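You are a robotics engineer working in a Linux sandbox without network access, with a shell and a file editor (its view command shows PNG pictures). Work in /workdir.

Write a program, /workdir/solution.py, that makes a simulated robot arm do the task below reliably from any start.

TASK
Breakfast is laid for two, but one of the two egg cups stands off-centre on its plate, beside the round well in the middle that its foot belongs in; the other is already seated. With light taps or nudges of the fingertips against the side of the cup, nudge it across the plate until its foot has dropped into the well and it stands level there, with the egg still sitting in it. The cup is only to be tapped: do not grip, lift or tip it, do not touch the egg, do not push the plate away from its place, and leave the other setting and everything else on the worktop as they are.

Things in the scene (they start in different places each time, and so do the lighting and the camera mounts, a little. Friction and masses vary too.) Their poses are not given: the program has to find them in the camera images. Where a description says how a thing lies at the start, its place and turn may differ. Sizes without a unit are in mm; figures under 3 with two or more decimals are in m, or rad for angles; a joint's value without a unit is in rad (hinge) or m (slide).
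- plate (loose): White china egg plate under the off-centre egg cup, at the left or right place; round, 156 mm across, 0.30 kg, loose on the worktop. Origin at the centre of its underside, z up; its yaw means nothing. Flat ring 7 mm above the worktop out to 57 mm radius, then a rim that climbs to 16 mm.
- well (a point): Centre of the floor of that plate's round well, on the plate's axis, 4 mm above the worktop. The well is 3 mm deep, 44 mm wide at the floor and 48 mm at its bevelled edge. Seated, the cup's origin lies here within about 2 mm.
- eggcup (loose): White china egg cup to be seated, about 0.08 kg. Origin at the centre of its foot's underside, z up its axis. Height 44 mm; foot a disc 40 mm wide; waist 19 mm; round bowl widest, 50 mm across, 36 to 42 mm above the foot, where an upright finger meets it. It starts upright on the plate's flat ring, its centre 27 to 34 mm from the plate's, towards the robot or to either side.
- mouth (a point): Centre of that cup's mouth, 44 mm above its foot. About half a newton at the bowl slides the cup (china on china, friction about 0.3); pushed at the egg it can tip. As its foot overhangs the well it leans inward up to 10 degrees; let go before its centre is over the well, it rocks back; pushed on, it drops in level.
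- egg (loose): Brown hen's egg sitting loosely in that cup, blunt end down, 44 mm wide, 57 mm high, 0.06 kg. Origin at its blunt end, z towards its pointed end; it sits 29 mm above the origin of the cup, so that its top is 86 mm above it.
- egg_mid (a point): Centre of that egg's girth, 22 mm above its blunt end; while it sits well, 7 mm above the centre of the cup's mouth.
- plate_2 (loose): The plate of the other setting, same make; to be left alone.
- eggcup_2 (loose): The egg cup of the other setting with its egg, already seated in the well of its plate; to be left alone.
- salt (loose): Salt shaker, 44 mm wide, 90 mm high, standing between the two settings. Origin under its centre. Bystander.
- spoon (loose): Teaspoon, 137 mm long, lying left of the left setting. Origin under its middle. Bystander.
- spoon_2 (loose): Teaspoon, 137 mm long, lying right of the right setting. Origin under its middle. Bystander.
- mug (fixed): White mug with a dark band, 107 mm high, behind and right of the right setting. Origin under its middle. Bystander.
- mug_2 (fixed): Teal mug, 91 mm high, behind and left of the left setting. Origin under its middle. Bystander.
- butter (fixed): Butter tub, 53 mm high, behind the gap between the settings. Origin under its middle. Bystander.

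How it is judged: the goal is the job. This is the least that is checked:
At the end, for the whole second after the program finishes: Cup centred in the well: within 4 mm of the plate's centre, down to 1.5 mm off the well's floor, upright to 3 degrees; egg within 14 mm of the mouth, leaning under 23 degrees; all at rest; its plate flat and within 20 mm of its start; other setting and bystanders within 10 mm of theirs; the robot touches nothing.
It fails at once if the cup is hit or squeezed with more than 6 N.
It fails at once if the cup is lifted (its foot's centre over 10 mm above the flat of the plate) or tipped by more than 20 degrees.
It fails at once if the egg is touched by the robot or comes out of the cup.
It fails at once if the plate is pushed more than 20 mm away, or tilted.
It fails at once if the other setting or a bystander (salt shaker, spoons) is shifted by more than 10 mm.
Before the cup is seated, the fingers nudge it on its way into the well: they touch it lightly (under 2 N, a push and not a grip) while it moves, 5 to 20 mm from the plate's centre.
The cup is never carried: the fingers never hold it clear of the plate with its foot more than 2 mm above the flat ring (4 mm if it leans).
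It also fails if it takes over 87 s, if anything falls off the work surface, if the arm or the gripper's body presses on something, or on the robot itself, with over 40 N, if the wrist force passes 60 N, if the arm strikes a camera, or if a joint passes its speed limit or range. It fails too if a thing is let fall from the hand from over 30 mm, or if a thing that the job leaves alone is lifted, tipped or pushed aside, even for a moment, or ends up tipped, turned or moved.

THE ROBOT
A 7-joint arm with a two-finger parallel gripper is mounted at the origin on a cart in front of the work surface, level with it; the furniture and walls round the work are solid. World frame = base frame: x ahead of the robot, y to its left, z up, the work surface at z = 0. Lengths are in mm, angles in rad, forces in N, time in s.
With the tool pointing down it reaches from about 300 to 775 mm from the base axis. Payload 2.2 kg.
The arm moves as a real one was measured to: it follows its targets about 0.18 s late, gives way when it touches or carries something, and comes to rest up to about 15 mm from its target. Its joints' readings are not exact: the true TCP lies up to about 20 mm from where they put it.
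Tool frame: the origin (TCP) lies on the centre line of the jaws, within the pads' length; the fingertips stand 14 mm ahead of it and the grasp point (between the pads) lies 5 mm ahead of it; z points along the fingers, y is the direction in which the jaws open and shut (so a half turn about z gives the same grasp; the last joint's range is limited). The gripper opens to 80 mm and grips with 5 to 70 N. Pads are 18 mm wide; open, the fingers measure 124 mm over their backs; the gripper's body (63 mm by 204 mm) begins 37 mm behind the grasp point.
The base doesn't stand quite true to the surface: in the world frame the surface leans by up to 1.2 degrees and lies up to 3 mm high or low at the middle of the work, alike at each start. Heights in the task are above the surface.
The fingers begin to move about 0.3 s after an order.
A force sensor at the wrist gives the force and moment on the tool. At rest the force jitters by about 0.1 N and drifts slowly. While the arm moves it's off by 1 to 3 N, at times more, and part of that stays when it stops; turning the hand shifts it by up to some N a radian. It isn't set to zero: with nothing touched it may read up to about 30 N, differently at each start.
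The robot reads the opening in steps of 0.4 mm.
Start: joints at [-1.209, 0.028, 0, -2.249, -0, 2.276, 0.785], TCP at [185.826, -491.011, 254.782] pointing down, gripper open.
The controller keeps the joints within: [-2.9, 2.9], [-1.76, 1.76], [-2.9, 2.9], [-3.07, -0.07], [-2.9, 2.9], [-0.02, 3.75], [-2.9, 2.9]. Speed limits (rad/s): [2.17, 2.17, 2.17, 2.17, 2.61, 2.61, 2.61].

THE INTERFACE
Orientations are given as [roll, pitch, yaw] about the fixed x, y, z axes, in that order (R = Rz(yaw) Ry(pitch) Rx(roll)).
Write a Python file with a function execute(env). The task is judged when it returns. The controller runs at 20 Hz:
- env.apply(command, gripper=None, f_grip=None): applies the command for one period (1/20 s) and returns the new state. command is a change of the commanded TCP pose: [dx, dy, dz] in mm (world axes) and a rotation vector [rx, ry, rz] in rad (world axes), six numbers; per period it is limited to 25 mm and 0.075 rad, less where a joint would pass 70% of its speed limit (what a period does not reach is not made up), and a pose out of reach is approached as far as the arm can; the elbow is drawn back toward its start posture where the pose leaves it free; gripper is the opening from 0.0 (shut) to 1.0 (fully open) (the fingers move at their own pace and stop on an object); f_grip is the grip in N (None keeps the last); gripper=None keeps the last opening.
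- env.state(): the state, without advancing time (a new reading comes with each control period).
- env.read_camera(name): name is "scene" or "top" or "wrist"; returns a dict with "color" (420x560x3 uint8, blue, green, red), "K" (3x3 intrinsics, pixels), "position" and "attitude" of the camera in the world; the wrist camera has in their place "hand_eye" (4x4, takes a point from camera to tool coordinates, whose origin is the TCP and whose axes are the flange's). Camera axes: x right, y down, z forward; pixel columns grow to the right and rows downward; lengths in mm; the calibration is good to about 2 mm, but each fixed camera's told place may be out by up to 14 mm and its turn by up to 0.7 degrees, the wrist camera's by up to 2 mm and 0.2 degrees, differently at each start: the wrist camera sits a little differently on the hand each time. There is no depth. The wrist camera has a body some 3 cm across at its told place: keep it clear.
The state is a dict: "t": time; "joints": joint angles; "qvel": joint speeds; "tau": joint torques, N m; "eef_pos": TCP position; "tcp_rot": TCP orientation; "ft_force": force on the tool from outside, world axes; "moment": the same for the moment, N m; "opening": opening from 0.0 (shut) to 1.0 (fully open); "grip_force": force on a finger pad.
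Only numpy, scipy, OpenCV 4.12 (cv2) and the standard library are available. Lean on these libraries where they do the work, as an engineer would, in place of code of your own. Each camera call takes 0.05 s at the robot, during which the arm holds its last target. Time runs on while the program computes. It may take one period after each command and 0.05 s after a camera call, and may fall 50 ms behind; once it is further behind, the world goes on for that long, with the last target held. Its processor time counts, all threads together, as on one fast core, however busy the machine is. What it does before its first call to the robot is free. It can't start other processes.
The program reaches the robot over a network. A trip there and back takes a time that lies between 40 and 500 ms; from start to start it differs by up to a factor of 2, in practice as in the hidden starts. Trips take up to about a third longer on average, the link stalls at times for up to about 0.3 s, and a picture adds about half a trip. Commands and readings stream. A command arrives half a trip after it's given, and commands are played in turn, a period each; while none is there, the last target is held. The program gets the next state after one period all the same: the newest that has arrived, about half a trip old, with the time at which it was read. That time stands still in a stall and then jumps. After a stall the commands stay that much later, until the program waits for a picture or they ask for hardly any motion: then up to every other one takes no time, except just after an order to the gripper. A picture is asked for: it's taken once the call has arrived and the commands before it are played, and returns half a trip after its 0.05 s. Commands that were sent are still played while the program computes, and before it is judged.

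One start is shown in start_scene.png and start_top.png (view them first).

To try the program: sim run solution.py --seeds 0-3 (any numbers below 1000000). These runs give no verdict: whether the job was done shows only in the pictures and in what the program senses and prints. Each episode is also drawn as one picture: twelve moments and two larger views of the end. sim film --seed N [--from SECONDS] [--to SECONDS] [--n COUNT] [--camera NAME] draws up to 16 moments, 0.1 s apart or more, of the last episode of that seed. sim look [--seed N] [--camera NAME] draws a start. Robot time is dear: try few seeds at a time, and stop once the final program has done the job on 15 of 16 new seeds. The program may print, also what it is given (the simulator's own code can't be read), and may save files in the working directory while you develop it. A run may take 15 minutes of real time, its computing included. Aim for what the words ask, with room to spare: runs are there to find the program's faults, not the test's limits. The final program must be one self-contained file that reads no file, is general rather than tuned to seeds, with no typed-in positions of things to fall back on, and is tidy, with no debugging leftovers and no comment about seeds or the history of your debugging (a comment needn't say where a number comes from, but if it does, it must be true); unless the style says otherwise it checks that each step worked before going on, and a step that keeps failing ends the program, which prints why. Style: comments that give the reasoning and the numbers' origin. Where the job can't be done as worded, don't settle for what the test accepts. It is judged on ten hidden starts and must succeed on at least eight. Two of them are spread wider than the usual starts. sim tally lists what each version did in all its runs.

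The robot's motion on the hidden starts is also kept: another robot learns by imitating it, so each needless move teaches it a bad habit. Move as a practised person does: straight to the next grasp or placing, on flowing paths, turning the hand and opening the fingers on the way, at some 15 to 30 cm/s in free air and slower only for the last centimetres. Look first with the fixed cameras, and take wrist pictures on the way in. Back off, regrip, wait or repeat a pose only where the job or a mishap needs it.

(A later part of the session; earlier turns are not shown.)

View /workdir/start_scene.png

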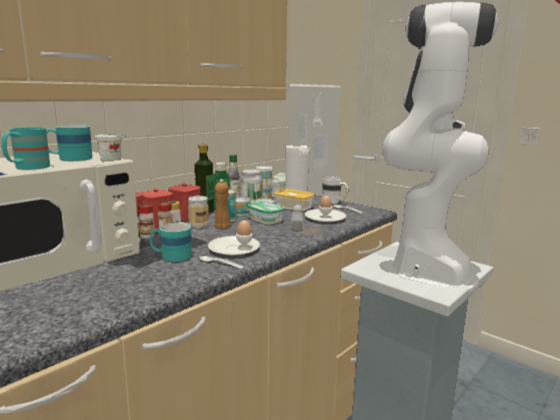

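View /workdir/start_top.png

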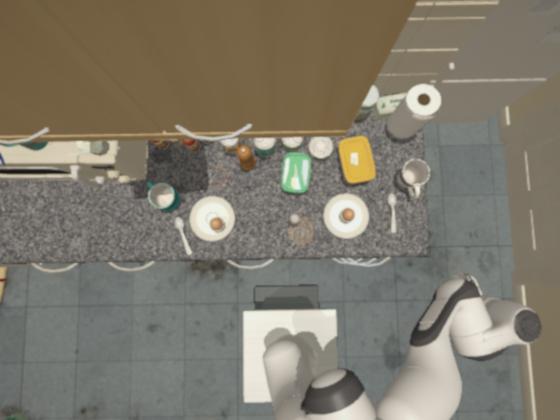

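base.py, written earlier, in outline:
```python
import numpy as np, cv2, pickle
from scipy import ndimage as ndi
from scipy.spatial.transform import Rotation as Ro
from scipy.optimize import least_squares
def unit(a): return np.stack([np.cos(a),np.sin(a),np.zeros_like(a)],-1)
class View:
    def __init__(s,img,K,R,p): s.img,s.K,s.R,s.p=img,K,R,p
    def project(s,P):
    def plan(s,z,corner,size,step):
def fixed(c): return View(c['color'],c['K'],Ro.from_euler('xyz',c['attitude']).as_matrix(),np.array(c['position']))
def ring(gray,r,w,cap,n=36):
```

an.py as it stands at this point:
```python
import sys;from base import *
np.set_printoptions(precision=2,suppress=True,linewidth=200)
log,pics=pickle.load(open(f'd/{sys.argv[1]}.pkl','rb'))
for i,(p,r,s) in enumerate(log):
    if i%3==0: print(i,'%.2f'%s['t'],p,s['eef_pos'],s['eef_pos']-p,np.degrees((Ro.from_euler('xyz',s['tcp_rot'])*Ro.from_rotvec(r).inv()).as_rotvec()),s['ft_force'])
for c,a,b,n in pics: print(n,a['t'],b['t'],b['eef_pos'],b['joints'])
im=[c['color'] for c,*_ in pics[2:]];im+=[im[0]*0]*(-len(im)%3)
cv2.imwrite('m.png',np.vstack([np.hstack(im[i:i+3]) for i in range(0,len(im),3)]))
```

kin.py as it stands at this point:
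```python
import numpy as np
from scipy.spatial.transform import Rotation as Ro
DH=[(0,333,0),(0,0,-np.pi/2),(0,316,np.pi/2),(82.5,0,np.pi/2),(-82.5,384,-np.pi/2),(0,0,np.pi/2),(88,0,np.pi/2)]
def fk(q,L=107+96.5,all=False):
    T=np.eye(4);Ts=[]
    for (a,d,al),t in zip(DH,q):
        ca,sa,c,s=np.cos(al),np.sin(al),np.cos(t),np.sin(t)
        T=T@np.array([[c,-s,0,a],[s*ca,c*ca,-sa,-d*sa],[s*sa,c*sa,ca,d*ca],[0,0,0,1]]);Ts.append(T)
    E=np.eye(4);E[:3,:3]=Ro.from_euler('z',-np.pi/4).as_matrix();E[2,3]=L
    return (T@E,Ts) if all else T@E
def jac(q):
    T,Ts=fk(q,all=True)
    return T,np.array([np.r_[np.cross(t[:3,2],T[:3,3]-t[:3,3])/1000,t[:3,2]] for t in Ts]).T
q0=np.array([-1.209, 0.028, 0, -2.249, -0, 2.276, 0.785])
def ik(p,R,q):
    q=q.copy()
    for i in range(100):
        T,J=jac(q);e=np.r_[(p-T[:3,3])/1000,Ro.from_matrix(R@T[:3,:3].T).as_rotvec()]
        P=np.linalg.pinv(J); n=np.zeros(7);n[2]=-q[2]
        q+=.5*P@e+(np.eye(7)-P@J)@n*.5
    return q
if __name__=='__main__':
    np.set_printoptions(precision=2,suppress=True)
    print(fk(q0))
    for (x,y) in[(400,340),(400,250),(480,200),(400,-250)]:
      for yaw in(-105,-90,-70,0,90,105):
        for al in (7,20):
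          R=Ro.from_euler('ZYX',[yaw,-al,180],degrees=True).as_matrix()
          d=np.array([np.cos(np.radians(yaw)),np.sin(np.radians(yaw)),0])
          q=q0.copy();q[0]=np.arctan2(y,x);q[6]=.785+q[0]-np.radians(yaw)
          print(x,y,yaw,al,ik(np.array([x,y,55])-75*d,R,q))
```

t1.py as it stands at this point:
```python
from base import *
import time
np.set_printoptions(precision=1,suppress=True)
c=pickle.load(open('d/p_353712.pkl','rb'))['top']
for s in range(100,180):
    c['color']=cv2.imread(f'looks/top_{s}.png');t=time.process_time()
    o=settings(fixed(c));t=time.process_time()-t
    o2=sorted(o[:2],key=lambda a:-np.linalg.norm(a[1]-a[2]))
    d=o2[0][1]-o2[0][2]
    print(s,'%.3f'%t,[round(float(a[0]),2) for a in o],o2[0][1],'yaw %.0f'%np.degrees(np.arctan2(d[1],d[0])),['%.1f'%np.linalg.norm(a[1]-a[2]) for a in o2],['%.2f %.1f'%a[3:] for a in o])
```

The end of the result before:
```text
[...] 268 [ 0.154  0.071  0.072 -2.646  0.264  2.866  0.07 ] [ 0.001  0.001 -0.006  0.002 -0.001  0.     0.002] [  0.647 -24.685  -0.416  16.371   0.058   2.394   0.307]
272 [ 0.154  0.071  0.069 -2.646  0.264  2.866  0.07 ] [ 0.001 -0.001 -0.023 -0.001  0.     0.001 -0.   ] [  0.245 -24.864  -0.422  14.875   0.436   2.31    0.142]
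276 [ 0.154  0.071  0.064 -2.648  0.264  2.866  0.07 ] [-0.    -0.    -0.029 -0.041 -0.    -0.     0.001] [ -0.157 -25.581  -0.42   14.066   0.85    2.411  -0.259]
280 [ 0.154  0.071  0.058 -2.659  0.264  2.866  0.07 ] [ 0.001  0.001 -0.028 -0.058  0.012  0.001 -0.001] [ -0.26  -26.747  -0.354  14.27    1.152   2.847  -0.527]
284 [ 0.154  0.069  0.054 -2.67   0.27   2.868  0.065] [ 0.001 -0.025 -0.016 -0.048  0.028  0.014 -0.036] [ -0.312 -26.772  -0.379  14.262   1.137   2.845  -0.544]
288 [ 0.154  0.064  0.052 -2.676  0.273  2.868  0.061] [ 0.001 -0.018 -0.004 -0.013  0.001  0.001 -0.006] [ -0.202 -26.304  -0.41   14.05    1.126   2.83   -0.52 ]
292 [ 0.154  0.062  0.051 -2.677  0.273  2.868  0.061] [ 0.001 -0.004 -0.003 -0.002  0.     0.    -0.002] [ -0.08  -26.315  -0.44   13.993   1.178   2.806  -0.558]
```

```bash
cd /workdir; cat base.py mv.py > probe.py; cat >> probe.py <<'E'
def execute(env):
    np.set_printoptions(precision=1,suppress=True)
    A=Arm(env);v=fixed(A.pic('top'))
    r=v.R@np.linalg.solve(v.K,[158,200,1.]);m=v.p+r*(70-v.p[2])/r[2];print(m)
    A.g=0.
    A.arc(np.r_[m[0]-95,m[1],170],np.pi,0,5.5)
    A.line((0,0,-80),1.2);s=A.hold(.6);A.pic();A.pic('scene')
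    def touch(d,lim=5):
        f0=A.hold(.1)['ft_force'];d=np.array(d,float)
        for i in range(110):
            s=A.step(A.p+d)
            if -(s['ft_force']-f0)@d/np.linalg.norm(d)>lim:break
        s=A.hold(.7);print(i,s['eef_pos'],np.degrees(s['tcp_rot']),s['ft_force']-f0,A.p);return s['eef_pos']
    a=touch((1,0,0));A.pic('scene')
    A.line((a[0]-8-A.p[0],0,0),.5);A.hold(.6)
    b=touch((0,0,-1));A.pic('scene')
    A.line((0,0,b[2]+10-A.p[2]),.4)
    for dz in (4,14,26):
        A.line((a[0]-42-A.p[0],0,0),.6);A.line((0,0,b[2]-dz-A.p[2]),.5);A.hold(.5)
        touch((1,0,0));A.pic('scene')
    A.line((-45,0,0),.6);A.hold(.6)
    touch((0,0,-1))
    A.line((0,0,80),1);A.hold(.8);A.pic('scene')
    A.save('mug')
E
sim run probe.py --seeds 104
```

```text
seed 104: ran (40.75 s)
  peaks (forces smoothed over 0.04 s; joint_speed as a share of its limit): {'wrist_N': 25.63, 'joint_speed': 0.21}
  printed:
    [492.1 458.9  70. ]
    87 [466.1 453.9  92.5] [-179.2   -0.7  179.3] [-8.6 -1.9  2.6] [485.1 458.9  90. ]
    82 [453.8 453.3  18.7] [-179.5   -0.1  179.8] [-2.  -1.9  4.9] [458.1 458.9   7. ]
    50 [455.1 455.9  19.1] [-179.2    0.1  179.3] [-9.5 -0.6 -1. ] [475.1 458.9  14.7]
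    25 [441.  462.1  18.6] [ 179.8    0.9 -179.5] [-6.8  3.6 -3.2] [450.1 458.9   4.7]
    26 [440.9 462.   18.4] [ 179.8    0.8 -179.5] [-7.1  3.1 -3.3] [451.1 458.9  -7.3]
    14 [439.4 462.1  18.1] [ 178.7    2.3 -179.4] [-2. -2.  9.] [406.1 458.9 -22.3]
seed 104 drawn, picture: /workdir/pics/film_3_104.png
1 run
```

```bash
cd /workdir; python3 -c "
from base import *
log,pics=pickle.load(open('d/mug.pkl','rb'))
im=[cv2.resize(c['color'][130:290,80:280],None,fx=3,fy=3,interpolation=cv2.INTER_CUBIC) for c,*_ in pics[2:]][:6]
cv2.imwrite('m.png',np.vstack([np.hstack(im[i:i+3]) for i in range(0,len(im),3)]))
"
```

View /workdir/m.png

View /workdir/pics/film_3_104.png

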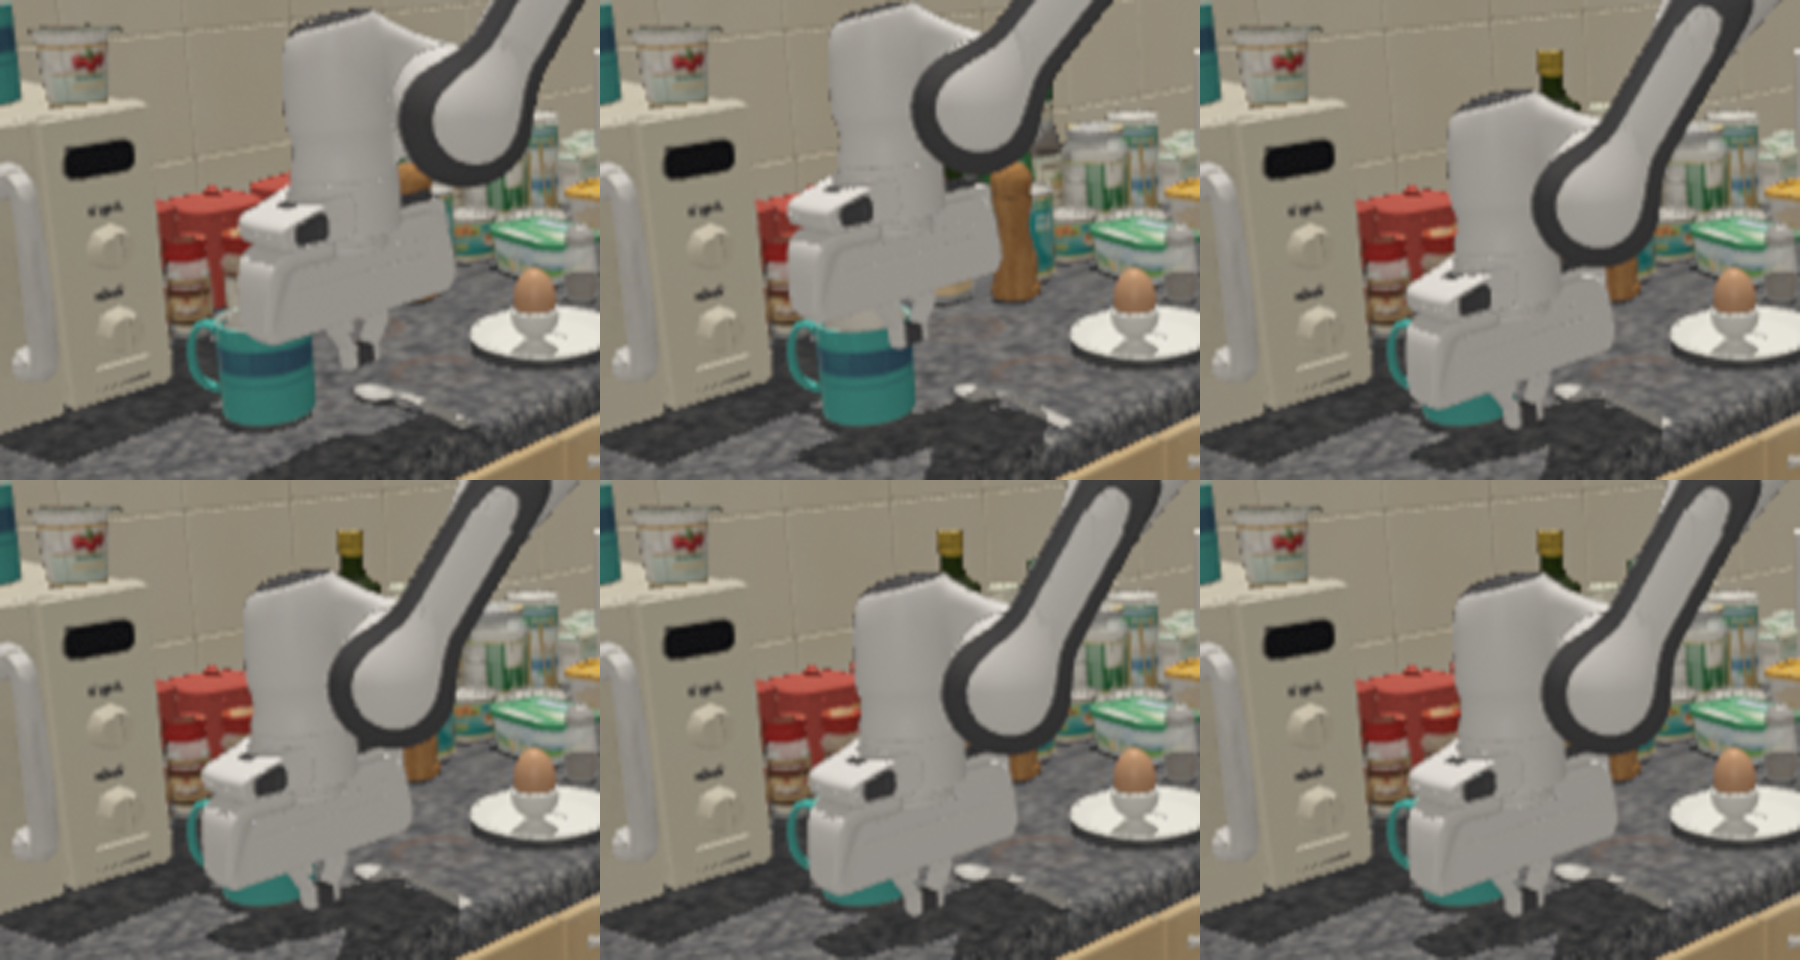

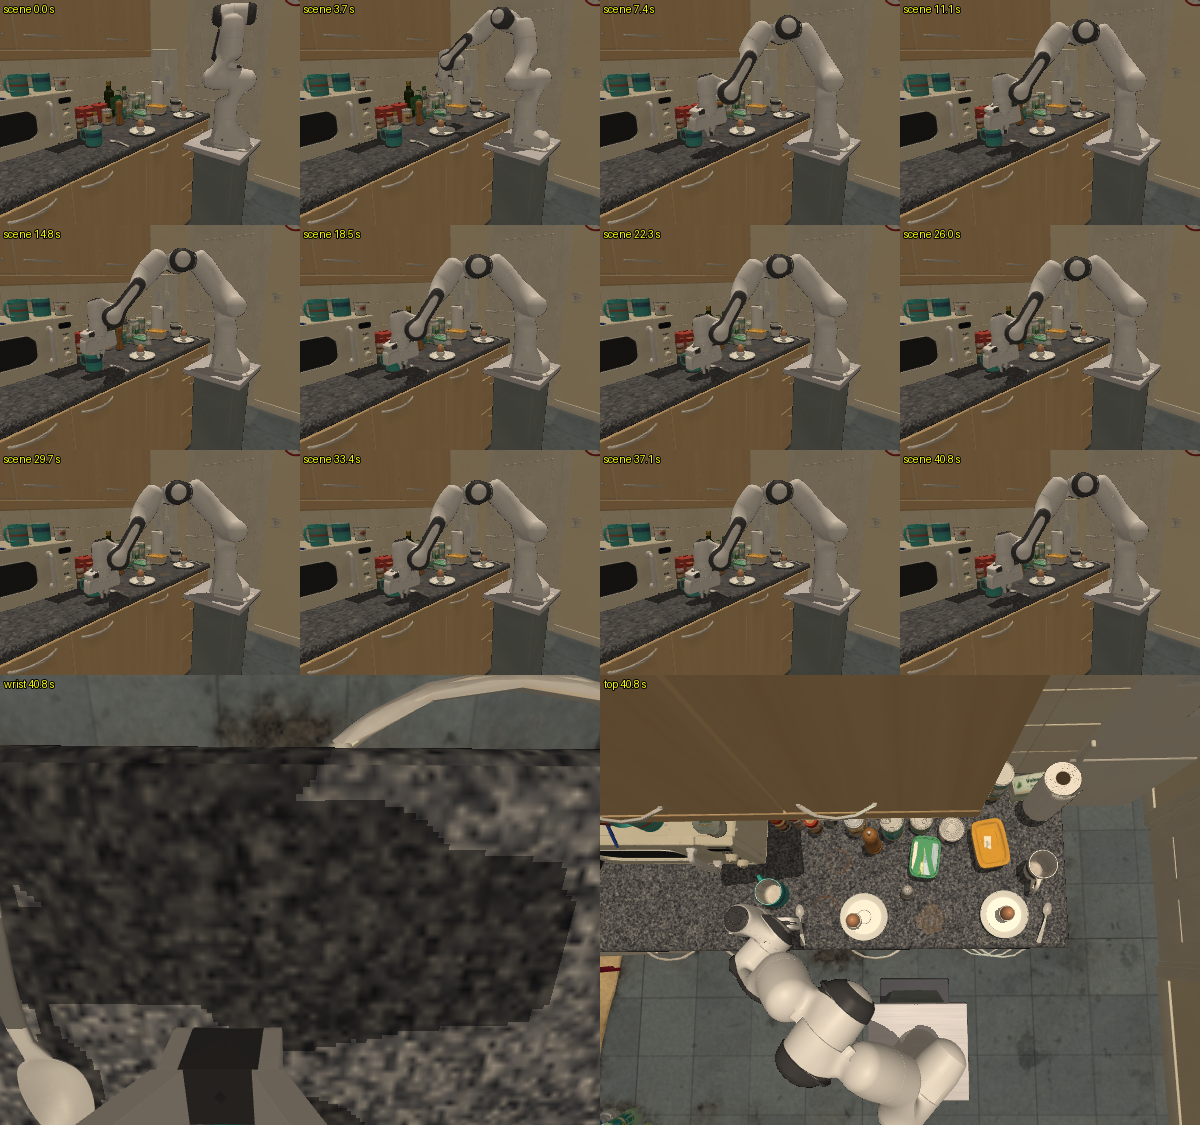

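```bash
cd /workdir; python3 an.py mug | sed -n 68,150p | cut -c1-150
```

```text
201 11.16 [451.09 458.92  90.  ] [439.88 453.89  92.22] [-11.21  -5.03   2.22] [ 0.1  -0.91 -1.11] [ 0.21 -3.84  3.67]
204 11.32 [454.09 458.92  90.  ] [442.95 453.9   92.2 ] [-11.13  -5.02   2.2 ] [ 0.09 -0.9  -1.1 ] [ 0.21 -4.21  3.6 ]
207 11.47 [457.09 458.92  90.  ] [445.98 453.91  92.25] [-11.11  -5.02   2.25] [ 0.09 -0.9  -1.1 ] [-0.13 -3.42  3.82]
210 11.62 [460.09 458.92  90.  ] [448.91 453.9   92.2 ] [-11.18  -5.02   2.2 ] [ 0.07 -0.9  -1.1 ] [ 0.05 -3.61  3.94]
213 11.76 [463.09 458.92  90.  ] [451.75 453.89  92.24] [-11.33  -5.04   2.24] [ 0.07 -0.9  -1.11] [-0.56 -3.79  3.95]
216 11.92 [466.09 458.92  90.  ] [454.89 453.93  92.25] [-11.2   -5.     2.25] [ 0.06 -0.9  -1.11] [-0.03 -3.54  3.56]
219 12.07 [469.09 458.92  90.  ] [457.86 453.92  92.24] [-11.22  -5.     2.24] [ 0.05 -0.9  -1.11] [-0.81 -3.96  3.9 ]
222 12.22 [472.09 458.92  90.  ] [460.77 454.    92.29] [-11.31  -4.92   2.29] [ 0.04 -0.9  -1.1 ] [-0.03 -3.64  3.51]
225 12.37 [475.09 458.92  90.  ] [463.72 454.02  92.25] [-11.37  -4.9    2.25] [ 0.02 -0.9  -1.11] [ 0.26 -4.2   4.26]
228 12.51 [478.09 458.92  90.  ] [465.41 454.14  92.18] [-12.68  -4.78   2.18] [-0.05 -0.78 -1.07] [-1.11 -4.17  4.43]
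231 12.67 [481.09 458.92  90.  ] [465.64 454.09  92.23] [-15.44  -4.83   2.23] [-0.21 -0.5  -1.01] [-3.31 -4.71  5.04]
234 12.82 [484.09 458.92  90.  ] [465.81 454.01  92.31] [-18.27  -4.91   2.31] [-0.35 -0.23 -0.95] [-4.76 -4.65  5.72]
237 12.97 [485.09 458.92  90.  ] [465.91 454.02  92.41] [-19.18  -4.9    2.41] [-0.48  0.04 -0.88] [-6.12 -5.31  6.02]
240 13.12 [485.09 458.92  90.  ] [466.02 454.    92.49] [-19.07  -4.93   2.49] [-0.62  0.31 -0.82] [-7.62 -5.78  6.45]
243 13.26 [485.09 458.92  90.  ] [466.06 453.97  92.52] [-19.03  -4.95   2.52] [-0.74  0.54 -0.77] [-8.32 -5.88  6.31]
246 13.42 [485.09 458.92  90.  ] [466.09 453.95  92.53] [-19.    -4.97   2.53] [-0.76  0.64 -0.75] [-8.38 -6.04  6.57]
249 13.57 [485.09 458.92  90.  ] [466.08 453.93  92.51] [-19.01  -5.     2.51] [-0.76  0.67 -0.74] [-8.41 -5.97  6.5 ]
252 14.11 [479.26 458.92  90.  ] [466.06 453.96  92.54] [-13.19  -4.96   2.54] [-0.76  0.67 -0.73] [-8.34 -6.09  6.72]
255 14.26 [467.59 458.92  90.  ] [466.1  453.95  92.55] [-1.49 -4.98  2.55] [-0.76  0.67 -0.74] [-8.44 -6.    6.69]
258 14.40 [458.84 458.92  90.  ] [465.98 454.03  92.51] [ 7.14 -4.89  2.51] [-0.79  0.65 -0.71] [-7.02 -7.12  6.85]
261 14.56 [458.08 458.92  90.  ] [465.63 454.4   92.45] [ 7.54 -4.53  2.45] [-0.88  0.56 -0.62] [-0.73 -5.27  4.21]
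264 14.71 [458.08 458.92  90.  ] [464.51 457.86  92.83] [ 6.43 -1.06  2.83] [-0.58  0.16 -0.31] [-1.   -3.6   4.17]
267 14.86 [458.08 458.92  90.  ] [461.48 460.61  92.02] [3.39 1.69 2.02] [-0.5   0.02  0.06] [-0.08 -3.86  4.37]
270 15.01 [458.08 458.92  90.  ] [460.6  460.98  91.49] [2.52 2.06 1.49] [-0.52 -0.02  0.16] [-0.12 -3.76  3.93]
273 15.16 [458.08 458.92  90.  ] [461.22 460.39  91.46] [3.14 1.46 1.46] [-0.54 -0.05  0.09] [ 0.2  -3.98  4.06]
276 15.30 [458.08 458.92  87.  ] [461.51 460.12  91.49] [3.42 1.2  4.49] [-0.54 -0.06  0.05] [ 0.25 -3.89  4.11]
279 15.46 [458.08 458.92  84.  ] [461.49 460.13  91.46] [3.4  1.21 7.46] [-0.54 -0.06  0.03] [ 0.27 -3.76  4.11]
282 15.61 [458.08 458.92  81.  ] [461.22 460.02  91.09] [ 3.14  1.09 10.09] [-0.54 -0.06  0.02] [ 0.23 -3.62  4.55]
285 15.76 [458.08 458.92  78.  ] [460.79 459.67  89.49] [ 2.71  0.74 11.49] [-0.53 -0.07  0.  ] [-0.28 -4.33  4.13]
288 15.91 [458.08 458.92  75.  ] [460.54 459.38  86.55] [ 2.46  0.45 11.55] [-0.54 -0.05 -0.02] [-0.22 -4.28  4.69]
291 16.06 [458.08 458.92  72.  ] [460.33 459.21  83.2 ] [ 2.25  0.29 11.2 ] [-0.54 -0.05 -0.02] [-0.33 -3.54  4.26]
294 16.20 [458.08 458.92  69.  ] [460.17 459.    80.15] [ 2.08  0.08 11.15] [-0.54 -0.04 -0.04] [ 0.09 -3.89  4.31]
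297 16.35 [458.08 458.92  66.  ] [459.9  458.89  77.15] [ 1.82 -0.04 11.15] [-0.54 -0.03 -0.04] [-0.46 -4.21  4.46]
300 16.50 [458.08 458.92  63.  ] [459.73 458.64  74.2 ] [ 1.65 -0.28 11.2 ] [-0.54 -0.02 -0.05] [-0.51 -4.46  3.99]
303 16.66 [458.08 458.92  60.  ] [459.49 458.47  71.07] [ 1.41 -0.45 11.07] [-0.53 -0.02 -0.06] [ 0.25 -4.03  3.67]
306 16.81 [458.08 458.92  57.  ] [459.25 458.21  68.02] [ 1.17 -0.71 11.02] [-0.54 -0.   -0.07] [ 0.27 -3.67  4.01]
309 16.95 [458.08 458.92  54.  ] [459.03 458.01  65.21] [ 0.94 -0.91 11.21] [-0.53  0.   -0.08] [ 0.74 -4.28  4.4 ]
312 17.11 [458.08 458.92  51.  ] [458.8  457.72  62.07] [ 0.71 -1.2  11.07] [-0.53  0.01 -0.09] [ 0.28 -3.69  3.8 ]
315 17.26 [458.08 458.92  48.  ] [457.96 458.34  60.63] [-0.13 -0.59 12.63] [-0.51  0.02 -0.04] [-1.6  -4.02  6.27]
318 17.41 [458.08 458.92  45.  ] [457.1  459.04  59.54] [-0.98  0.11 14.54] [-0.48  0.05  0.01] [-1.63 -3.89  6.29]
321 17.56 [458.08 458.92  42.  ] [456.08 459.14  56.44] [-2.    0.21 14.44] [-0.51  0.12  0.04] [-1.09 -4.25  4.75]
324 17.71 [458.08 458.92  39.  ] [455.66 458.31  51.24] [-2.43 -0.61 12.24] [-0.55  0.17  0.02] [-0.92 -3.84  3.69]
327 17.86 [458.08 458.92  36.  ] [455.4  457.64  46.95] [-2.69 -1.28 10.95] [-0.57  0.18 -0.  ] [-1.29 -3.8   4.03]
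330 18.01 [458.08 458.92  33.  ] [455.23 457.24  44.01] [-2.85 -1.68 11.01] [-0.57  0.18 -0.01] [-0.51 -3.92  4.72]
333 18.16 [458.08 458.92  30.  ] [455.07 456.9   41.41] [-3.02 -2.02 11.41] [-0.56  0.17 -0.02] [-1.16 -3.62  4.03]
336 18.31 [458.08 458.92  27.  ] [454.9  456.44  38.55] [-3.18 -2.48 11.55] [-0.56  0.17 -0.04] [-0.51 -3.84  4.41]
339 18.46 [458.08 458.92  24.  ] [454.74 455.99  35.58] [-3.34 -2.94 11.58] [-0.55  0.16 -0.05] [-0.58 -4.18  4.36]
342 18.61 [458.08 458.92  21.  ] [454.61 455.4   32.49] [-3.47 -3.52 11.49] [-0.56  0.15 -0.08] [ 0.03 -4.36  4.05]
345 18.76 [458.08 458.92  18.  ] [454.61 454.75  29.5 ] [-3.48 -4.17 11.5 ] [-0.56  0.13 -0.1 ] [-0.32 -3.87  4.05]
348 18.90 [458.08 458.92  15.  ] [454.52 454.15  26.66] [-3.56 -4.77 11.66] [-0.56  0.11 -0.13] [ 0.38 -2.99  4.27]
351 19.06 [458.08 458.92  12.  ] [454.21 453.63  23.56] [-3.87 -5.3  11.56] [-0.57  0.12 -0.14] [-0.02 -3.66  3.54]
354 19.20 [458.08 458.92   9.  ] [453.81 453.26  20.82] [-4.27 -5.66 11.82] [-0.57  0.13 -0.14] [ 0.39 -4.07  4.24]
357 19.36 [458.08 458.92   7.  ] [453.83 453.22  18.81] [-4.25 -5.71 11.81] [-0.53  0.1  -0.15] [-0.44 -3.99  4.73]
360 19.51 [458.08 458.92   7.  ] [453.82 453.25  18.71] [-4.26 -5.67 11.71] [-0.53  0.11 -0.15] [-1.63 -5.69  8.07]
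363 19.66 [458.08 458.92   7.  ] [453.81 453.27  18.71] [-4.28 -5.65 11.71] [-0.53  0.11 -0.15] [-1.71 -5.94  9.15]
366 19.81 [458.08 458.92   7.  ] [453.81 453.27  18.72] [-4.28 -5.65 11.72] [-0.52  0.11 -0.16] [-1.82 -6.05  9.06]
369 19.96 [458.08 458.92   7.  ] [453.82 453.25  18.7 ] [-4.26 -5.67 11.7 ] [-0.53  0.11 -0.17] [-1.82 -5.95  9.12]
372 20.49 [458.08 458.92  10.39] [453.81 453.26  18.69] [-4.28 -5.66  8.3 ] [-0.52  0.12 -0.17] [-1.64 -5.9   9.06]
375 20.65 [458.08 458.92  21.85] [453.82 453.3   18.73] [-4.26 -5.62 -3.12] [-0.52  0.12 -0.17] [-1.69 -5.86  9.17]
378 20.80 [458.08 458.92  28.72] [453.82 453.26  18.7 ] [ -4.26  -5.67 -10.01] [-0.52  0.12 -0.17] [-1.9  -6.06  8.96]
381 20.95 [452.77 458.92  28.72] [454.09 453.56  19.04] [ 1.32 -5.37 -9.68] [-0.48  0.08 -0.17] [-0.07 -4.12  3.08]
384 21.10 [441.08 458.92  28.72] [454.82 455.27  20.93] [13.74 -3.65 -7.79] [-0.32 -0.08 -0.13] [-0.86 -4.28  4.34]
387 21.24 [429.4  458.92  28.72] [454.91 456.85  23.33] [25.52 -2.07 -5.39] [-0.16 -0.23 -0.04] [ 0.33 -3.94  3.99]
390 21.40 [424.08 458.92  28.72] [452.51 459.93  24.63] [28.42  1.01 -4.08] [-0.06 -0.28  0.24] [ 0.78 -3.3   4.23]
393 21.54 [424.08 458.92  25.69] [445.61 462.75  24.07] [21.53  3.83 -1.63] [-0.19 -0.05  0.74] [-0.42 -3.46  4.31]
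396 21.70 [424.08 458.92  19.65] [439.35 463.84  23.64] [15.27  4.92  3.99] [-0.28  0.1   1.06] [ 0.2  -4.19  3.93]
399 21.85 [424.08 458.92  15.11] [432.83 463.79  23.35] [8.75 4.86 8.24] [-0.31  0.13  1.17] [ 0.6  -4.58  3.7 ]
402 22.00 [424.08 458.92  14.72] [429.51 463.53  22.85] [5.43 4.6  8.14] [-0.31  0.14  1.2 ] [-0.01 -3.59  4.38]
405 22.15 [424.08 458.92  14.72] [428.44 461.94  21.06] [4.36 3.02 6.34] [-0.34  0.15  1.17] [ 0.07 -4.28  4.22]
408 22.30 [424.08 458.92  14.72] [427.48 460.36  19.15] [3.4  1.43 4.43] [-0.36  0.15  1.13] [ 0.24 -3.28  3.98]
411 22.45 [424.08 458.92  14.72] [427.34 460.18  18.56] [3.26 1.26 3.84] [-0.33  0.13  1.13] [-1.47 -5.19  8.65]
414 22.60 [426.08 458.92  14.72] [427.33 460.18  18.56] [1.24 1.25 3.84] [-0.33  0.13  1.12] [-1.39 -5.06  8.34]
417 22.74 [429.08 458.92  14.72] [427.32 460.15  18.53] [-1.76  1.23  3.81] [-0.33  0.14  1.12] [-1.37 -5.27  8.78]
420 22.90 [432.08 458.92  14.72] [427.34 460.13  18.54] [-4.75  1.21  3.82] [-0.33  0.14  1.1 ] [-1.68 -5.2   8.65]
423 23.05 [435.08 458.92  14.72] [427.39 460.11  18.54] [-7.7   1.18  3.82] [-0.31  0.15  1.06] [-2.18 -4.46  8.54]
426 23.20 [438.08 458.92  14.72] [427.38 460.09  18.53] [-10.7    1.17   3.81] [-0.3   0.17  1.01] [-2.65 -4.04  8.63]
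429 23.35 [441.08 458.92  14.72] [427.47 460.04  18.54] [-13.61   1.11   3.82] [-0.28  0.19  0.96] [-2.9  -3.24  8.14]
432 23.50 [444.08 458.92  14.72] [428.05 459.77  18.71] [-16.03   0.85   3.99] [-0.27  0.16  0.88] [-0.46 -2.92  4.59]
435 23.64 [447.08 458.92  14.72] [432.36 456.24  18.8 ] [-14.73  -2.69   4.08] [-0.46 -0.08  0.53] [ 0.89 -4.46  3.56]
438 23.79 [450.08 458.92  14.72] [436.44 454.47  18.89] [-13.64  -4.45   4.17] [-0.47 -0.27  0.22] [ 0.39 -3.63  4.53]
441 23.95 [453.08 458.92  14.72] [439.36 454.76  18.8 ] [-13.72  -4.17   4.08] [-0.36 -0.41  0.06] [-0.51 -4.18  4.66]
444 24.10 [456.08 458.92  14.72] [442.   455.42  18.8 ] [-14.08  -3.5    4.08] [-0.23 -0.54 -0.08] [-0.68 -4.17  4.15]
447 24.25 [459.08 458.92  14.72] [444.9  455.87  18.78] [-14.18  -3.06   4.06] [-0.1  -0.67 -0.23] [-0.58 -4.16  4.73]
```

```bash
cd /workdir; cat > t2.py <<'E'
from base import *
np.set_printoptions(precision=1,suppress=True)
c=pickle.load(open('d/p_353712.pkl','rb'))['top']
ims=[];rows=[]
for s in range(100,180):
    c['color']=cv2.imread(f'looks/top_{s}.png');v=fixed(c)
    o=settings(v)[:2];o=sorted(o,key=lambda a:-np.linalg.norm(a[1]-a[2]))
    P,E=o[0][1:3];d=(P-E)/np.linalg.norm(P-E);n=np.array([-d[1],d[0]])
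    # plan at z=90 with hand footprint
    cor=P-200;im=v.plan(90,cor,(400,400),2).astype(np.uint8)
    q=np.array([E-d*a+n*b for a,b in[(28,-102),(69,-102),(69,102),(28,102)]])
    cv2.polylines(im,[((q-cor)/2*16)[:,::-1].astype(np.int32)],True,(0,0,255),1,cv2.LINE_AA,4)
    im=im[::-1,::-1].copy();cv2.putText(im,str(s),(3,15),0,.5,(0,255,255),1);ims.append(im)
cv2.imwrite('m.png',np.vstack([np.hstack(ims[i:i+10]) for i in range(0,80,10)]))
E
python3 t2.py
cat > fitarm.py <<'E'
import sys;from base import *
from kin import *
np.set_printoptions(precision=3,suppress=True,linewidth=220)
Kq=np.diag([40,30,50,25,35,25,10.]);Kx=np.diag([400,400,400,15,15,15.])
L=107+96.5-2.1
for name in sys.argv[1:]:
  log,pics=pickle.load(open(f'd/{name}.pkl','rb'))
  for c,a,b,n in pics[1:]:
    q=b['joints'];T,J=jac(q);p,r,_=log[max(n-1,0)]
    e=np.r_[(p-b['eef_pos'])/1000,(Ro.from_rotvec(r)*Ro.from_euler('xyz',b['tcp_rot']).inv()).as_rotvec()]
    print(n,q,(Kq+J.T@Kx@J)@np.linalg.pinv(J)@e,b['tau'])
E
python3 fitarm.py a129 mug
```

View /workdir/m.png

```text
0 [-1.209  0.026  0.    -2.248 -0.     2.276  0.785] [ 0.08   0.003  0.083 -0.015  0.005  0.002 -0.012] [  0.202 -29.166   0.192  20.5     0.458   2.105   0.151]
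90 [-0.114 -0.047  0.307 -2.674  0.251  2.754  0.084] [ 0.123 -1.779 -0.297 -1.067  1.258  0.314 -0.76 ] [  0.569 -23.25   -0.974  15.662   1.244   2.883  -0.558]
110 [-0.017 -0.047  0.208 -2.676  0.251  2.756  0.081] [ 0.089 -1.661 -0.146 -1.123  0.545  0.289 -0.593] [  0.76  -23.81   -0.825  15.65    0.486   2.847  -0.412]
142 [ 0.071  0.028  0.128 -2.7    0.264  2.863  0.064] [-0.092  0.014  0.179 -0.312  1.08   0.46  -0.663] [  0.811 -23.275  -0.434  14.898   1.135   2.864  -0.539]
178 [ 0.123  0.051  0.094 -2.672  0.264  2.866  0.064] [-0.043  0.188  0.005  1.564  0.239  0.47   0.057] [  0.806 -23.847  -0.434  16.789   0.243   2.644   0.216]
214 [ 0.145  0.071  0.08  -2.646  0.264  2.866  0.064] [ 0.029  0.265 -0.169  1.453 -0.109  0.204  0.389] [  0.796 -24.644  -0.346  16.877  -0.131   2.474   0.544]
236 [ 0.154  0.071  0.077 -2.646  0.264  2.866  0.07 ] [ 0.029  0.265 -0.171  1.079 -0.099  0.172  0.392] [  0.852 -24.672  -0.391  16.501  -0.055   2.496   0.543]
258 [ 0.154  0.071  0.072 -2.646  0.264  2.866  0.07 ] [-0.022  0.248 -0.152  1.467 -0.096  0.212  0.244] [  0.771 -24.746  -0.421  16.903  -0.083   2.407   0.398]
294 [ 0.154  0.062  0.05  -2.677  0.273  2.868  0.059] [-0.572 -1.705 -0.029 -1.141  1.058  0.278 -0.664] [  0.116 -26.302  -0.456  14.012   1.121   2.77   -0.513]
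146 [ 0.66   0.536  0.198 -2.013 -0.192  2.526 -1.349] [ 0.01  -0.518  1.051  1.553  0.101  0.503 -0.536] [  0.954 -40.212   3.248  18.827   1.358   2.624  -0.544]
146 [ 0.664  0.536  0.194 -2.012 -0.191  2.526 -1.351] [ 0.001 -0.509  1.107  1.497  0.159  0.492 -0.529] [  1.091 -40.21    3.268  18.789   1.363   2.609  -0.537]
250 [ 0.735  0.637  0.041 -1.798 -0.038  2.417 -1.547] [-2.912 -0.031 -2.375  4.496 -0.446  1.488 -0.474] [ -1.776 -43.603  -1.937  22.735   1.151   3.083  -0.464]
371 [ 0.769  0.765  0.017 -1.806 -0.03   2.564 -1.547] [ 0.174  3.204  0.534  0.639  0.102  0.611 -0.1  ] [  1.101 -41.757   0.65   17.665   1.33    2.596  -0.105]
478 [ 0.786  0.771  0.001 -1.794 -0.02   2.556 -1.54 ] [-4.102  0.275 -2.536  4.349 -0.047  0.865 -0.578] [ -3.602 -44.564  -1.947  21.244   1.074   2.465  -0.568]
552 [ 0.808  0.754  0.002 -1.836 -0.018  2.604 -1.54 ] [-3.17   4.539 -2.131 -0.418  0.392 -0.667 -0.035] [ -2.837 -40.334  -1.415  16.967   1.164   1.596   0.021]
627 [ 0.808  0.755  0.001 -1.835 -0.018  2.603 -1.54 ] [-3.382  8.287 -2.342 -1.645  0.368 -0.611 -0.049] [ -3.02  -36.713  -1.604  15.859   1.18    1.592   0.057]
718 [ 0.844  0.636 -0.    -1.937 -0.018  2.582 -1.517] [ 0.155 -0.63   0.652 -1.615  0.809 -0.713  0.401] [  0.295 -43.641   1.007  16.161   1.288   1.893   0.509]
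```

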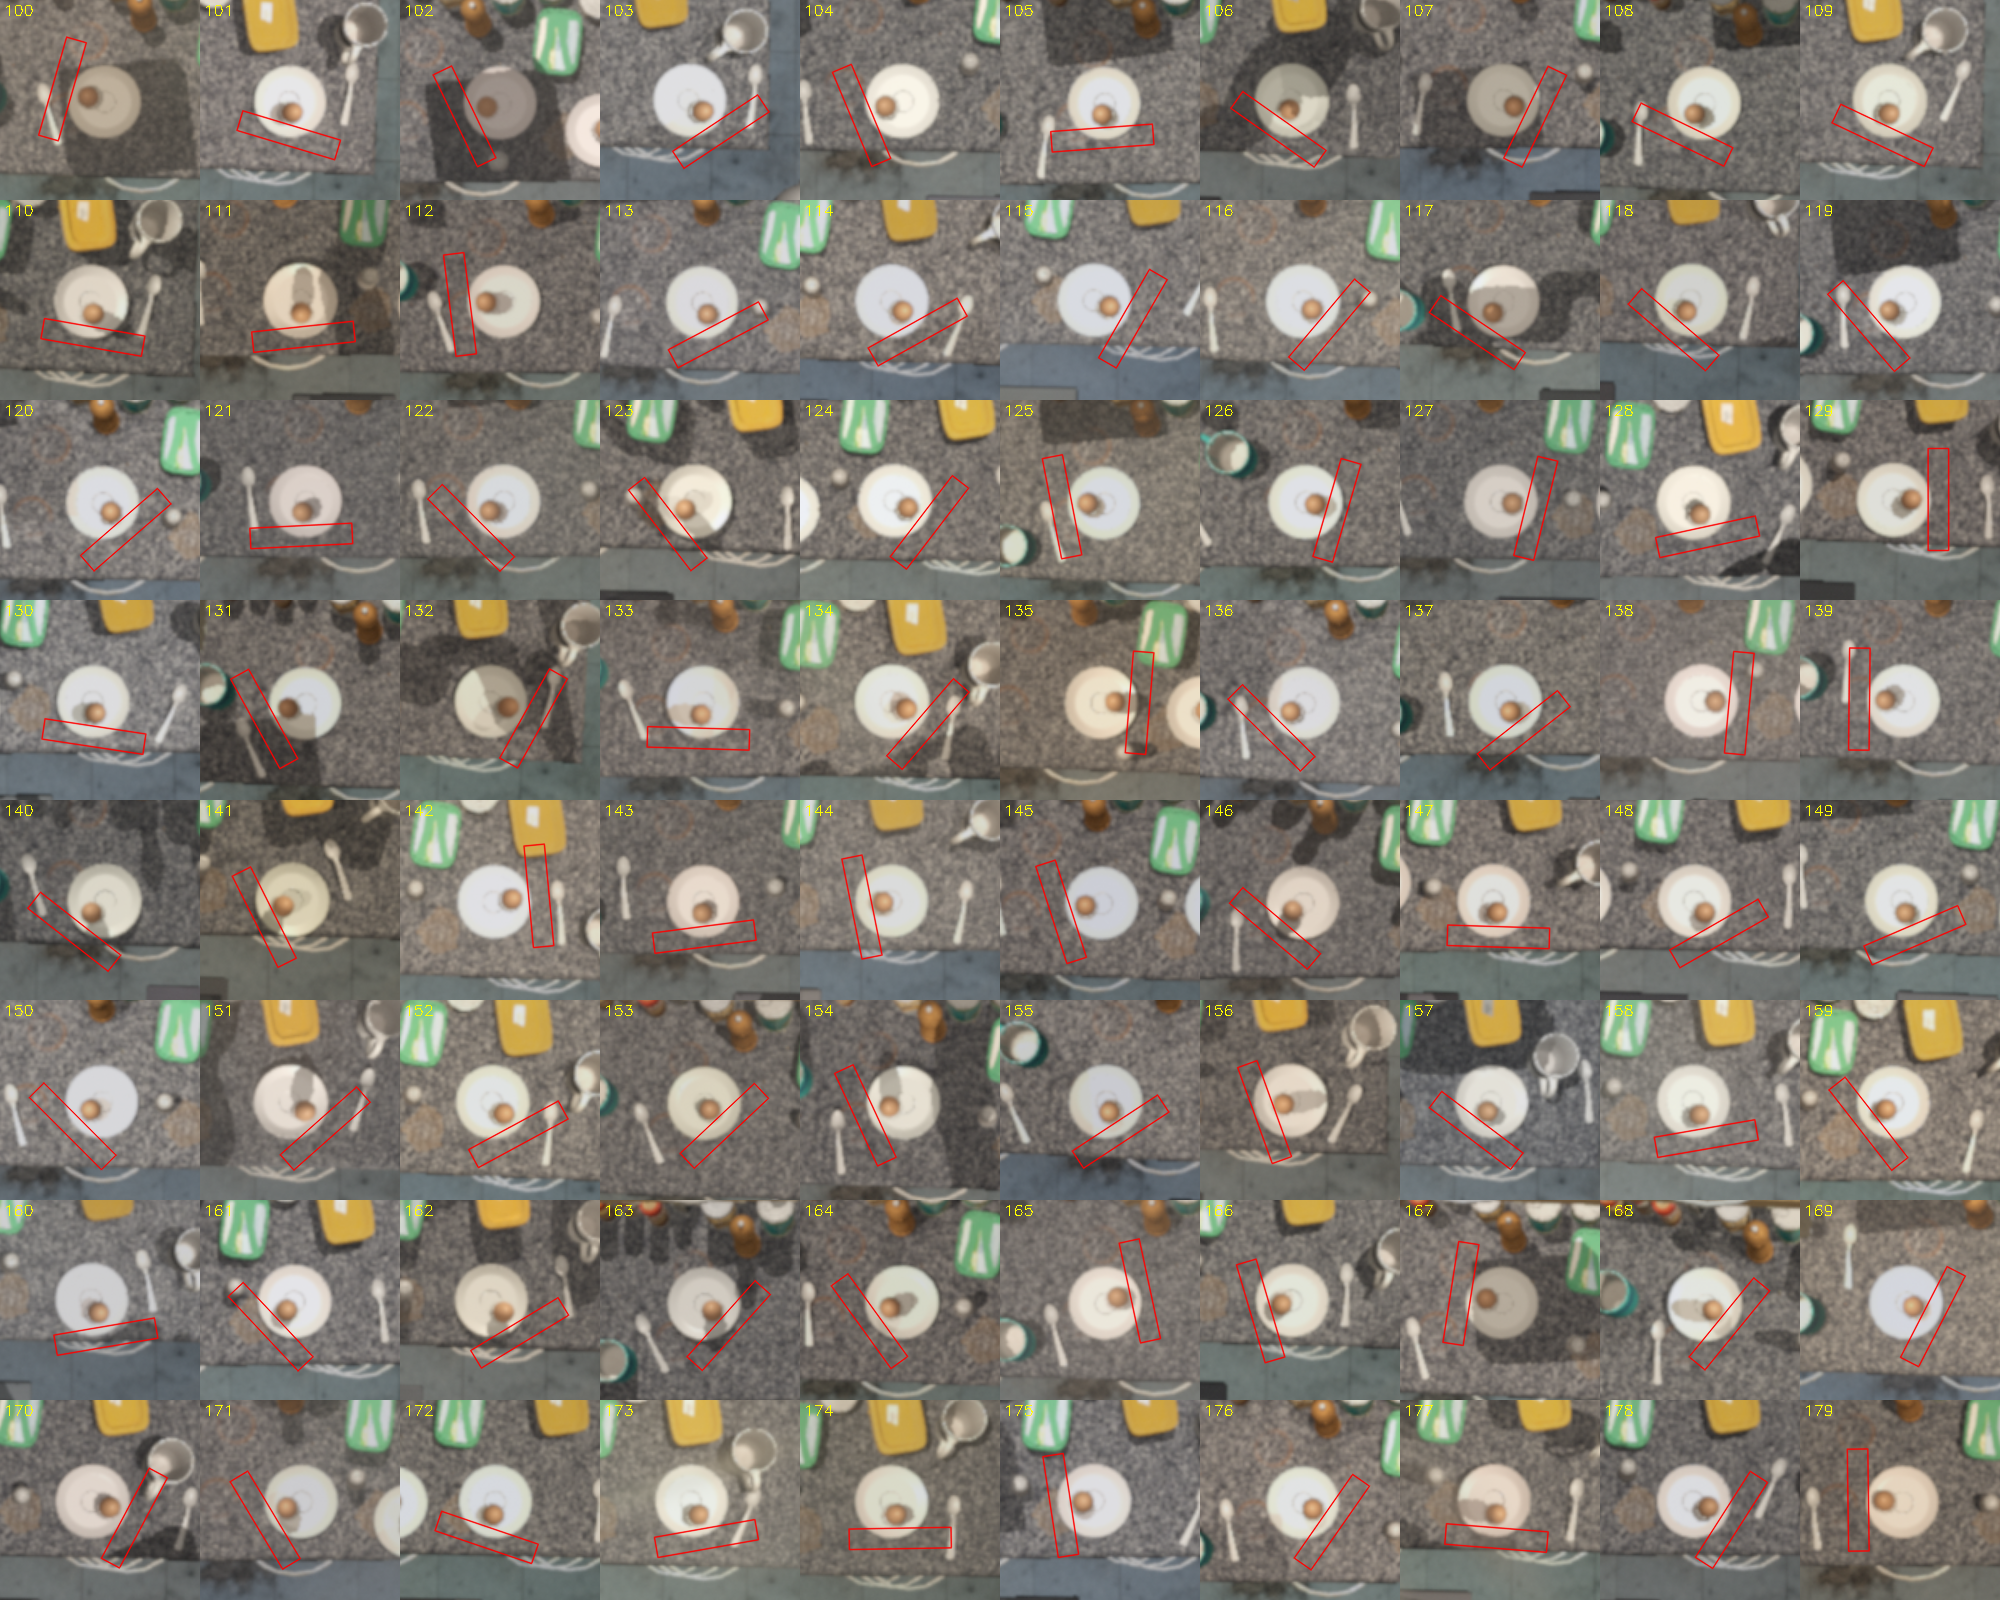

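```bash
cd /workdir; sed -i 's/L=107+96.5,/L=107+98.6,/' kin.py; cat > model.py <<'E'
import sys;from base import *
from kin import *
np.set_printoptions(precision=3,suppress=True,linewidth=220)
Kq=np.diag([40,30,50,25,35,25,10.]);Kx=np.diag([400,400,400,15,15,15.])
Dq=np.diag([4,6,5,5,3,2,1.]);Dx=np.diag([37,37,37,2,2,2.])
def ikstep(qd,p,R,k):
    T,J=jac(qd);P=np.linalg.pinv(J);n=np.zeros(7);n[2]=-qd[2]
    qd=qd+k*(np.eye(7)-P@J)@n
    for i in range(2):
        T,J=jac(qd);qd=qd+np.linalg.pinv(J)@np.r_[(p-T[:3,3])/1000,Ro.from_matrix(R@T[:3,:3].T).as_rotvec()]
    return qd
def dyn(q,v,qd,J,f,b,ks,ds,dt=.05):
    K=ks[0]*Kq+ks[1]*J.T@Kx@J;A=ds*(Dq+J.T@Dx@J)+dt*K;t=K@(qd-q)+b
    v=v.copy()
    for it in range(12):
        for j in range(7):
            r=t[j]-A[j]@v+A[j,j]*v[j];v[j]=np.sign(r)*max(abs(r)-f[j],0)/A[j,j]
    return q+v*dt,v
if __name__=='__main__':
  D=[]
  for name,N in (('a129',10000),('mug',226)):
    log,pics=pickle.load(open(f'd/{name}.pkl','rb'));log=log[:N]
    t=np.array([l[2]['t'] for l in log]);Q=np.array([l[2]['joints'] for l in log]);tau=np.array([l[2]['tau'] for l in log])
    for k in (.04,.05,.06):
      qd=Q[0].copy();QD=[]
      for p,r,s in log: qd=ikstep(qd,p,Ro.from_rotvec(r).as_matrix(),k);QD.append(qd)
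      QD=np.array(QD)
      for c,a,b,n in pics[1:]:
        if 0<n<len(log): print(name,k,n,(QD[n-1]-b['joints'])*1000)
E
python3 model.py; python3 -c "
from kin import *
print(fk(np.array([-1.209, 0.028, 0, -2.249, -0, 2.276, 0.785]))[:3,3])"
```

```text
a129 0.04 90 [ 30.89  -35.156 -29.549 -30.321  36.826  11.874 -48.261]
a129 0.04 110 [ 23.396 -33.674 -22.707 -30.156  18.091  12.359 -31.982]
a129 0.04 142 [ 29.984  -0.274 -27.502  -7.035  39.724  15.518 -49.701]
a129 0.04 178 [ 43.494  16.566 -41.78   18.273  13.941   0.822  -7.117]
a129 0.04 214 [ 55.328  15.74  -53.135  19.906   6.006  -6.286   9.961]
a129 0.04 236 [ 60.124  12.726 -57.441  15.326   6.888  -4.183   9.648]
a129 0.04 258 [ 62.267  15.75  -60.476  20.095  10.102  -6.64    1.09 ]
a129 0.05 90 [ 76.63  -34.324 -76.919 -30.808  27.185  12.97  -41.383]
a129 0.05 110 [ 68.419 -33.206 -69.317 -30.596   8.796  13.339 -25.349]
a129 0.05 142 [ 66.117  -0.308 -63.023  -6.859  42.915  15.197 -52.002]
a129 0.05 178 [ 67.209  16.567 -64.644  18.516  18.713   0.367 -10.571]
a129 0.05 214 [ 69.945  15.764 -67.12   20.09    9.704  -6.634   7.281]
a129 0.05 236 [ 70.917  12.748 -67.776  15.458   9.542  -4.432   7.725]
a129 0.05 258 [ 69.974  15.77  -67.85   20.193  12.049  -6.825  -0.32 ]
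a129 0.06 90 [ 113.023  -33.796 -114.6    -31.18    19.604   13.803  -35.973]
a129 0.06 110 [ 101.321  -32.972 -103.378  -30.907    2.033   14.029  -20.522]
a129 0.06 142 [ 88.918  -0.311 -85.44   -6.748  44.922  14.993 -53.45 ]
a129 0.06 178 [ 80.025  16.583 -77.003  18.65   21.288   0.118 -12.434]
a129 0.06 214 [ 76.747  15.781 -73.628  20.176  11.423  -6.798   6.036]
a129 0.06 236 [ 75.553  12.761 -72.216  15.515  10.681  -4.54    6.899]
a129 0.06 258 [ 72.952  15.78  -70.7    20.231  12.801  -6.898  -0.865]
mug 0.04 146 [-43.283  12.972  44.093  16.864 -23.59   -5.611  -6.287]
mug 0.04 146 [-47.112  12.945  47.954  16.28  -25.333  -5.765  -4.67 ]
mug 0.05 146 [ 22.186   5.369 -21.946  14.844  35.952   0.32  -45.605]
mug 0.05 146 [ 18.358   5.342 -18.085  14.261  34.209   0.166 -43.988]
mug 0.06 146 [ 68.883   1.479 -68.892  13.8    77.969   3.345 -73.463]
mug 0.06 146 [ 65.055   1.452 -65.03   13.217  76.226   3.19  -71.846]
[ 185.75774462 -490.83169771  254.45026147]
```

```bash
cd /workdir; which gcc g++ cc; cat > fit.py <<'E'
from model import *
import model
from multiprocessing import Pool
runs=[]
for a in sys.argv[1:]:
    name,N=a.split(':');log,pics=pickle.load(open(f'd/{name}.pkl','rb'));log=log[:int(N)]
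    t=np.array([l[2]['t'] for l in log]);Q=np.array([l[2]['joints'] for l in log])
    qd=Q[0].copy();QD=[]
    for p,r,s in log: qd=ikstep(qd,p,Ro.from_rotvec(r).as_matrix(),.05);QD.append(qd)
    g=np.arange(t[0],t[-1],.05);Js=[jac(np.array([np.interp(x,t,Q[:,j]) for j in range(7)]))[1] for x in g]
    runs.append((t,Q,np.array(QD),g,np.array(Js),np.array([jac(q)[1] for q in Q])))
def sim(x,k):
    t,Q,QD,g,Js,JQ=runs[k]
    Kq=np.diag(np.exp(x[:7]));Kx=np.diag(np.exp(x[[7,7,7,8,8,8]]));f=np.abs(x[9:16]);ds=np.exp(x[16:18]);b=x[18:25];dl=x[25+k]
    qd=np.array([np.interp(g-dl,t,QD[:,j]) for j in range(7)]).T
    q=Q[0].copy();v=np.zeros(7);o=[]
    for i,J in enumerate(Js):
        K=Kq+J.T@Kx@J;A=ds[0]*Dq+ds[1]*J.T@Dx@J+.05*K;tt=K@(qd[i]-q)+b
        for it in range(6):
            for j in range(7):
                r=tt[j]-A[j]@v+A[j,j]*v[j];v[j]=(max(r-f[j],0)+min(r+f[j],0))/A[j,j]
        q=q+.05*v;o.append(q)
    o=np.array(o);e=np.array([np.interp(t,g,o[:,j]) for j in range(7)]).T-Q
    c=np.einsum('nij,nj->ni',JQ,e)
    sp=np.linalg.norm(np.einsum('nij,nj->ni',JQ,np.gradient(Q,axis=0))[:,:3],axis=1)*20000
    return np.c_[c[:,:3]*1000,c[:,3:]*200,e*50]/(1+sp[:,None]/40)
x0=np.r_[np.log([40,30,50,25,35,25,10,400,15]),[.5,1,.5,1.3,.9,.3,.5],0,0,np.zeros(7),[.35]*len(runs)]
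def res(x): return np.r_[np.concatenate([sim(x,k).ravel() for k in range(len(runs))]),(x-x0)*np.r_[[2]*9,[1]*9,[1]*7,[0]*len(runs)],20*(x[3]-x0[3])]
if __name__=='__main__':
    P=Pool(4)
    def jc(x):
        r=P.map(res,[x]+[x+.01*e for e in np.eye(len(x))]);return (np.array(r[1:])-r[0]).T/.01
    s=least_squares(res,x0,jc,loss='soft_l1',max_nfev=25);x=s.x
    print('K',np.exp(x[:9]),'f',x[9:16],'ds',np.exp(x[16:18]),'b',x[18:25],'dl',x[25:])
    for k in range(len(runs)): print(sim(x0,k).std(0),'\n',np.sqrt((sim(x,k)**2).mean(0)))
    np.save('d/x.npy',x)
E
time OMP_NUM_THREADS=1 python3 fit.py a129:9999 mug:226
```

```text
K [ 45.79   28.537  70.811  24.905  14.156  77.863   7.785 515.304   9.88 ] f [1.442 0.912 1.782 1.555 0.256 1.199 0.368] ds [1.23  0.284] b [-0.942  0.732  1.674 -0.181 -0.219  0.114  0.17 ] dl [0.448 0.332]
[0.686 0.885 1.176 0.177 0.504 0.256 1.097 0.184 1.146 0.096 0.312 0.119 0.282] 
 [0.188 0.434 0.274 0.366 0.176 0.107 0.634 0.042 0.646 0.023 0.282 0.062 0.201]
[1.116 1.137 1.054 0.249 0.251 1.113 0.35  0.168 0.431 0.111 0.334 0.085 0.227] 
 [0.4   0.205 0.537 0.398 0.657 0.183 0.918 0.072 0.944 0.036 0.556 0.098 0.302]
which: no gcc in (/usr/local/sbin:/usr/local/bin:/usr/sbin:/usr/bin:/sbin:/bin)
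which: no g++ in (/usr/local/sbin:/usr/local/bin:/usr/sbin:/usr/bin:/sbin:/bin)
which: no cc in (/usr/local/sbin:/usr/local/bin:/usr/sbin:/usr/bin:/sbin:/bin)

real	0m7.427s
user	0m20.253s
sys	0m0.131s
```

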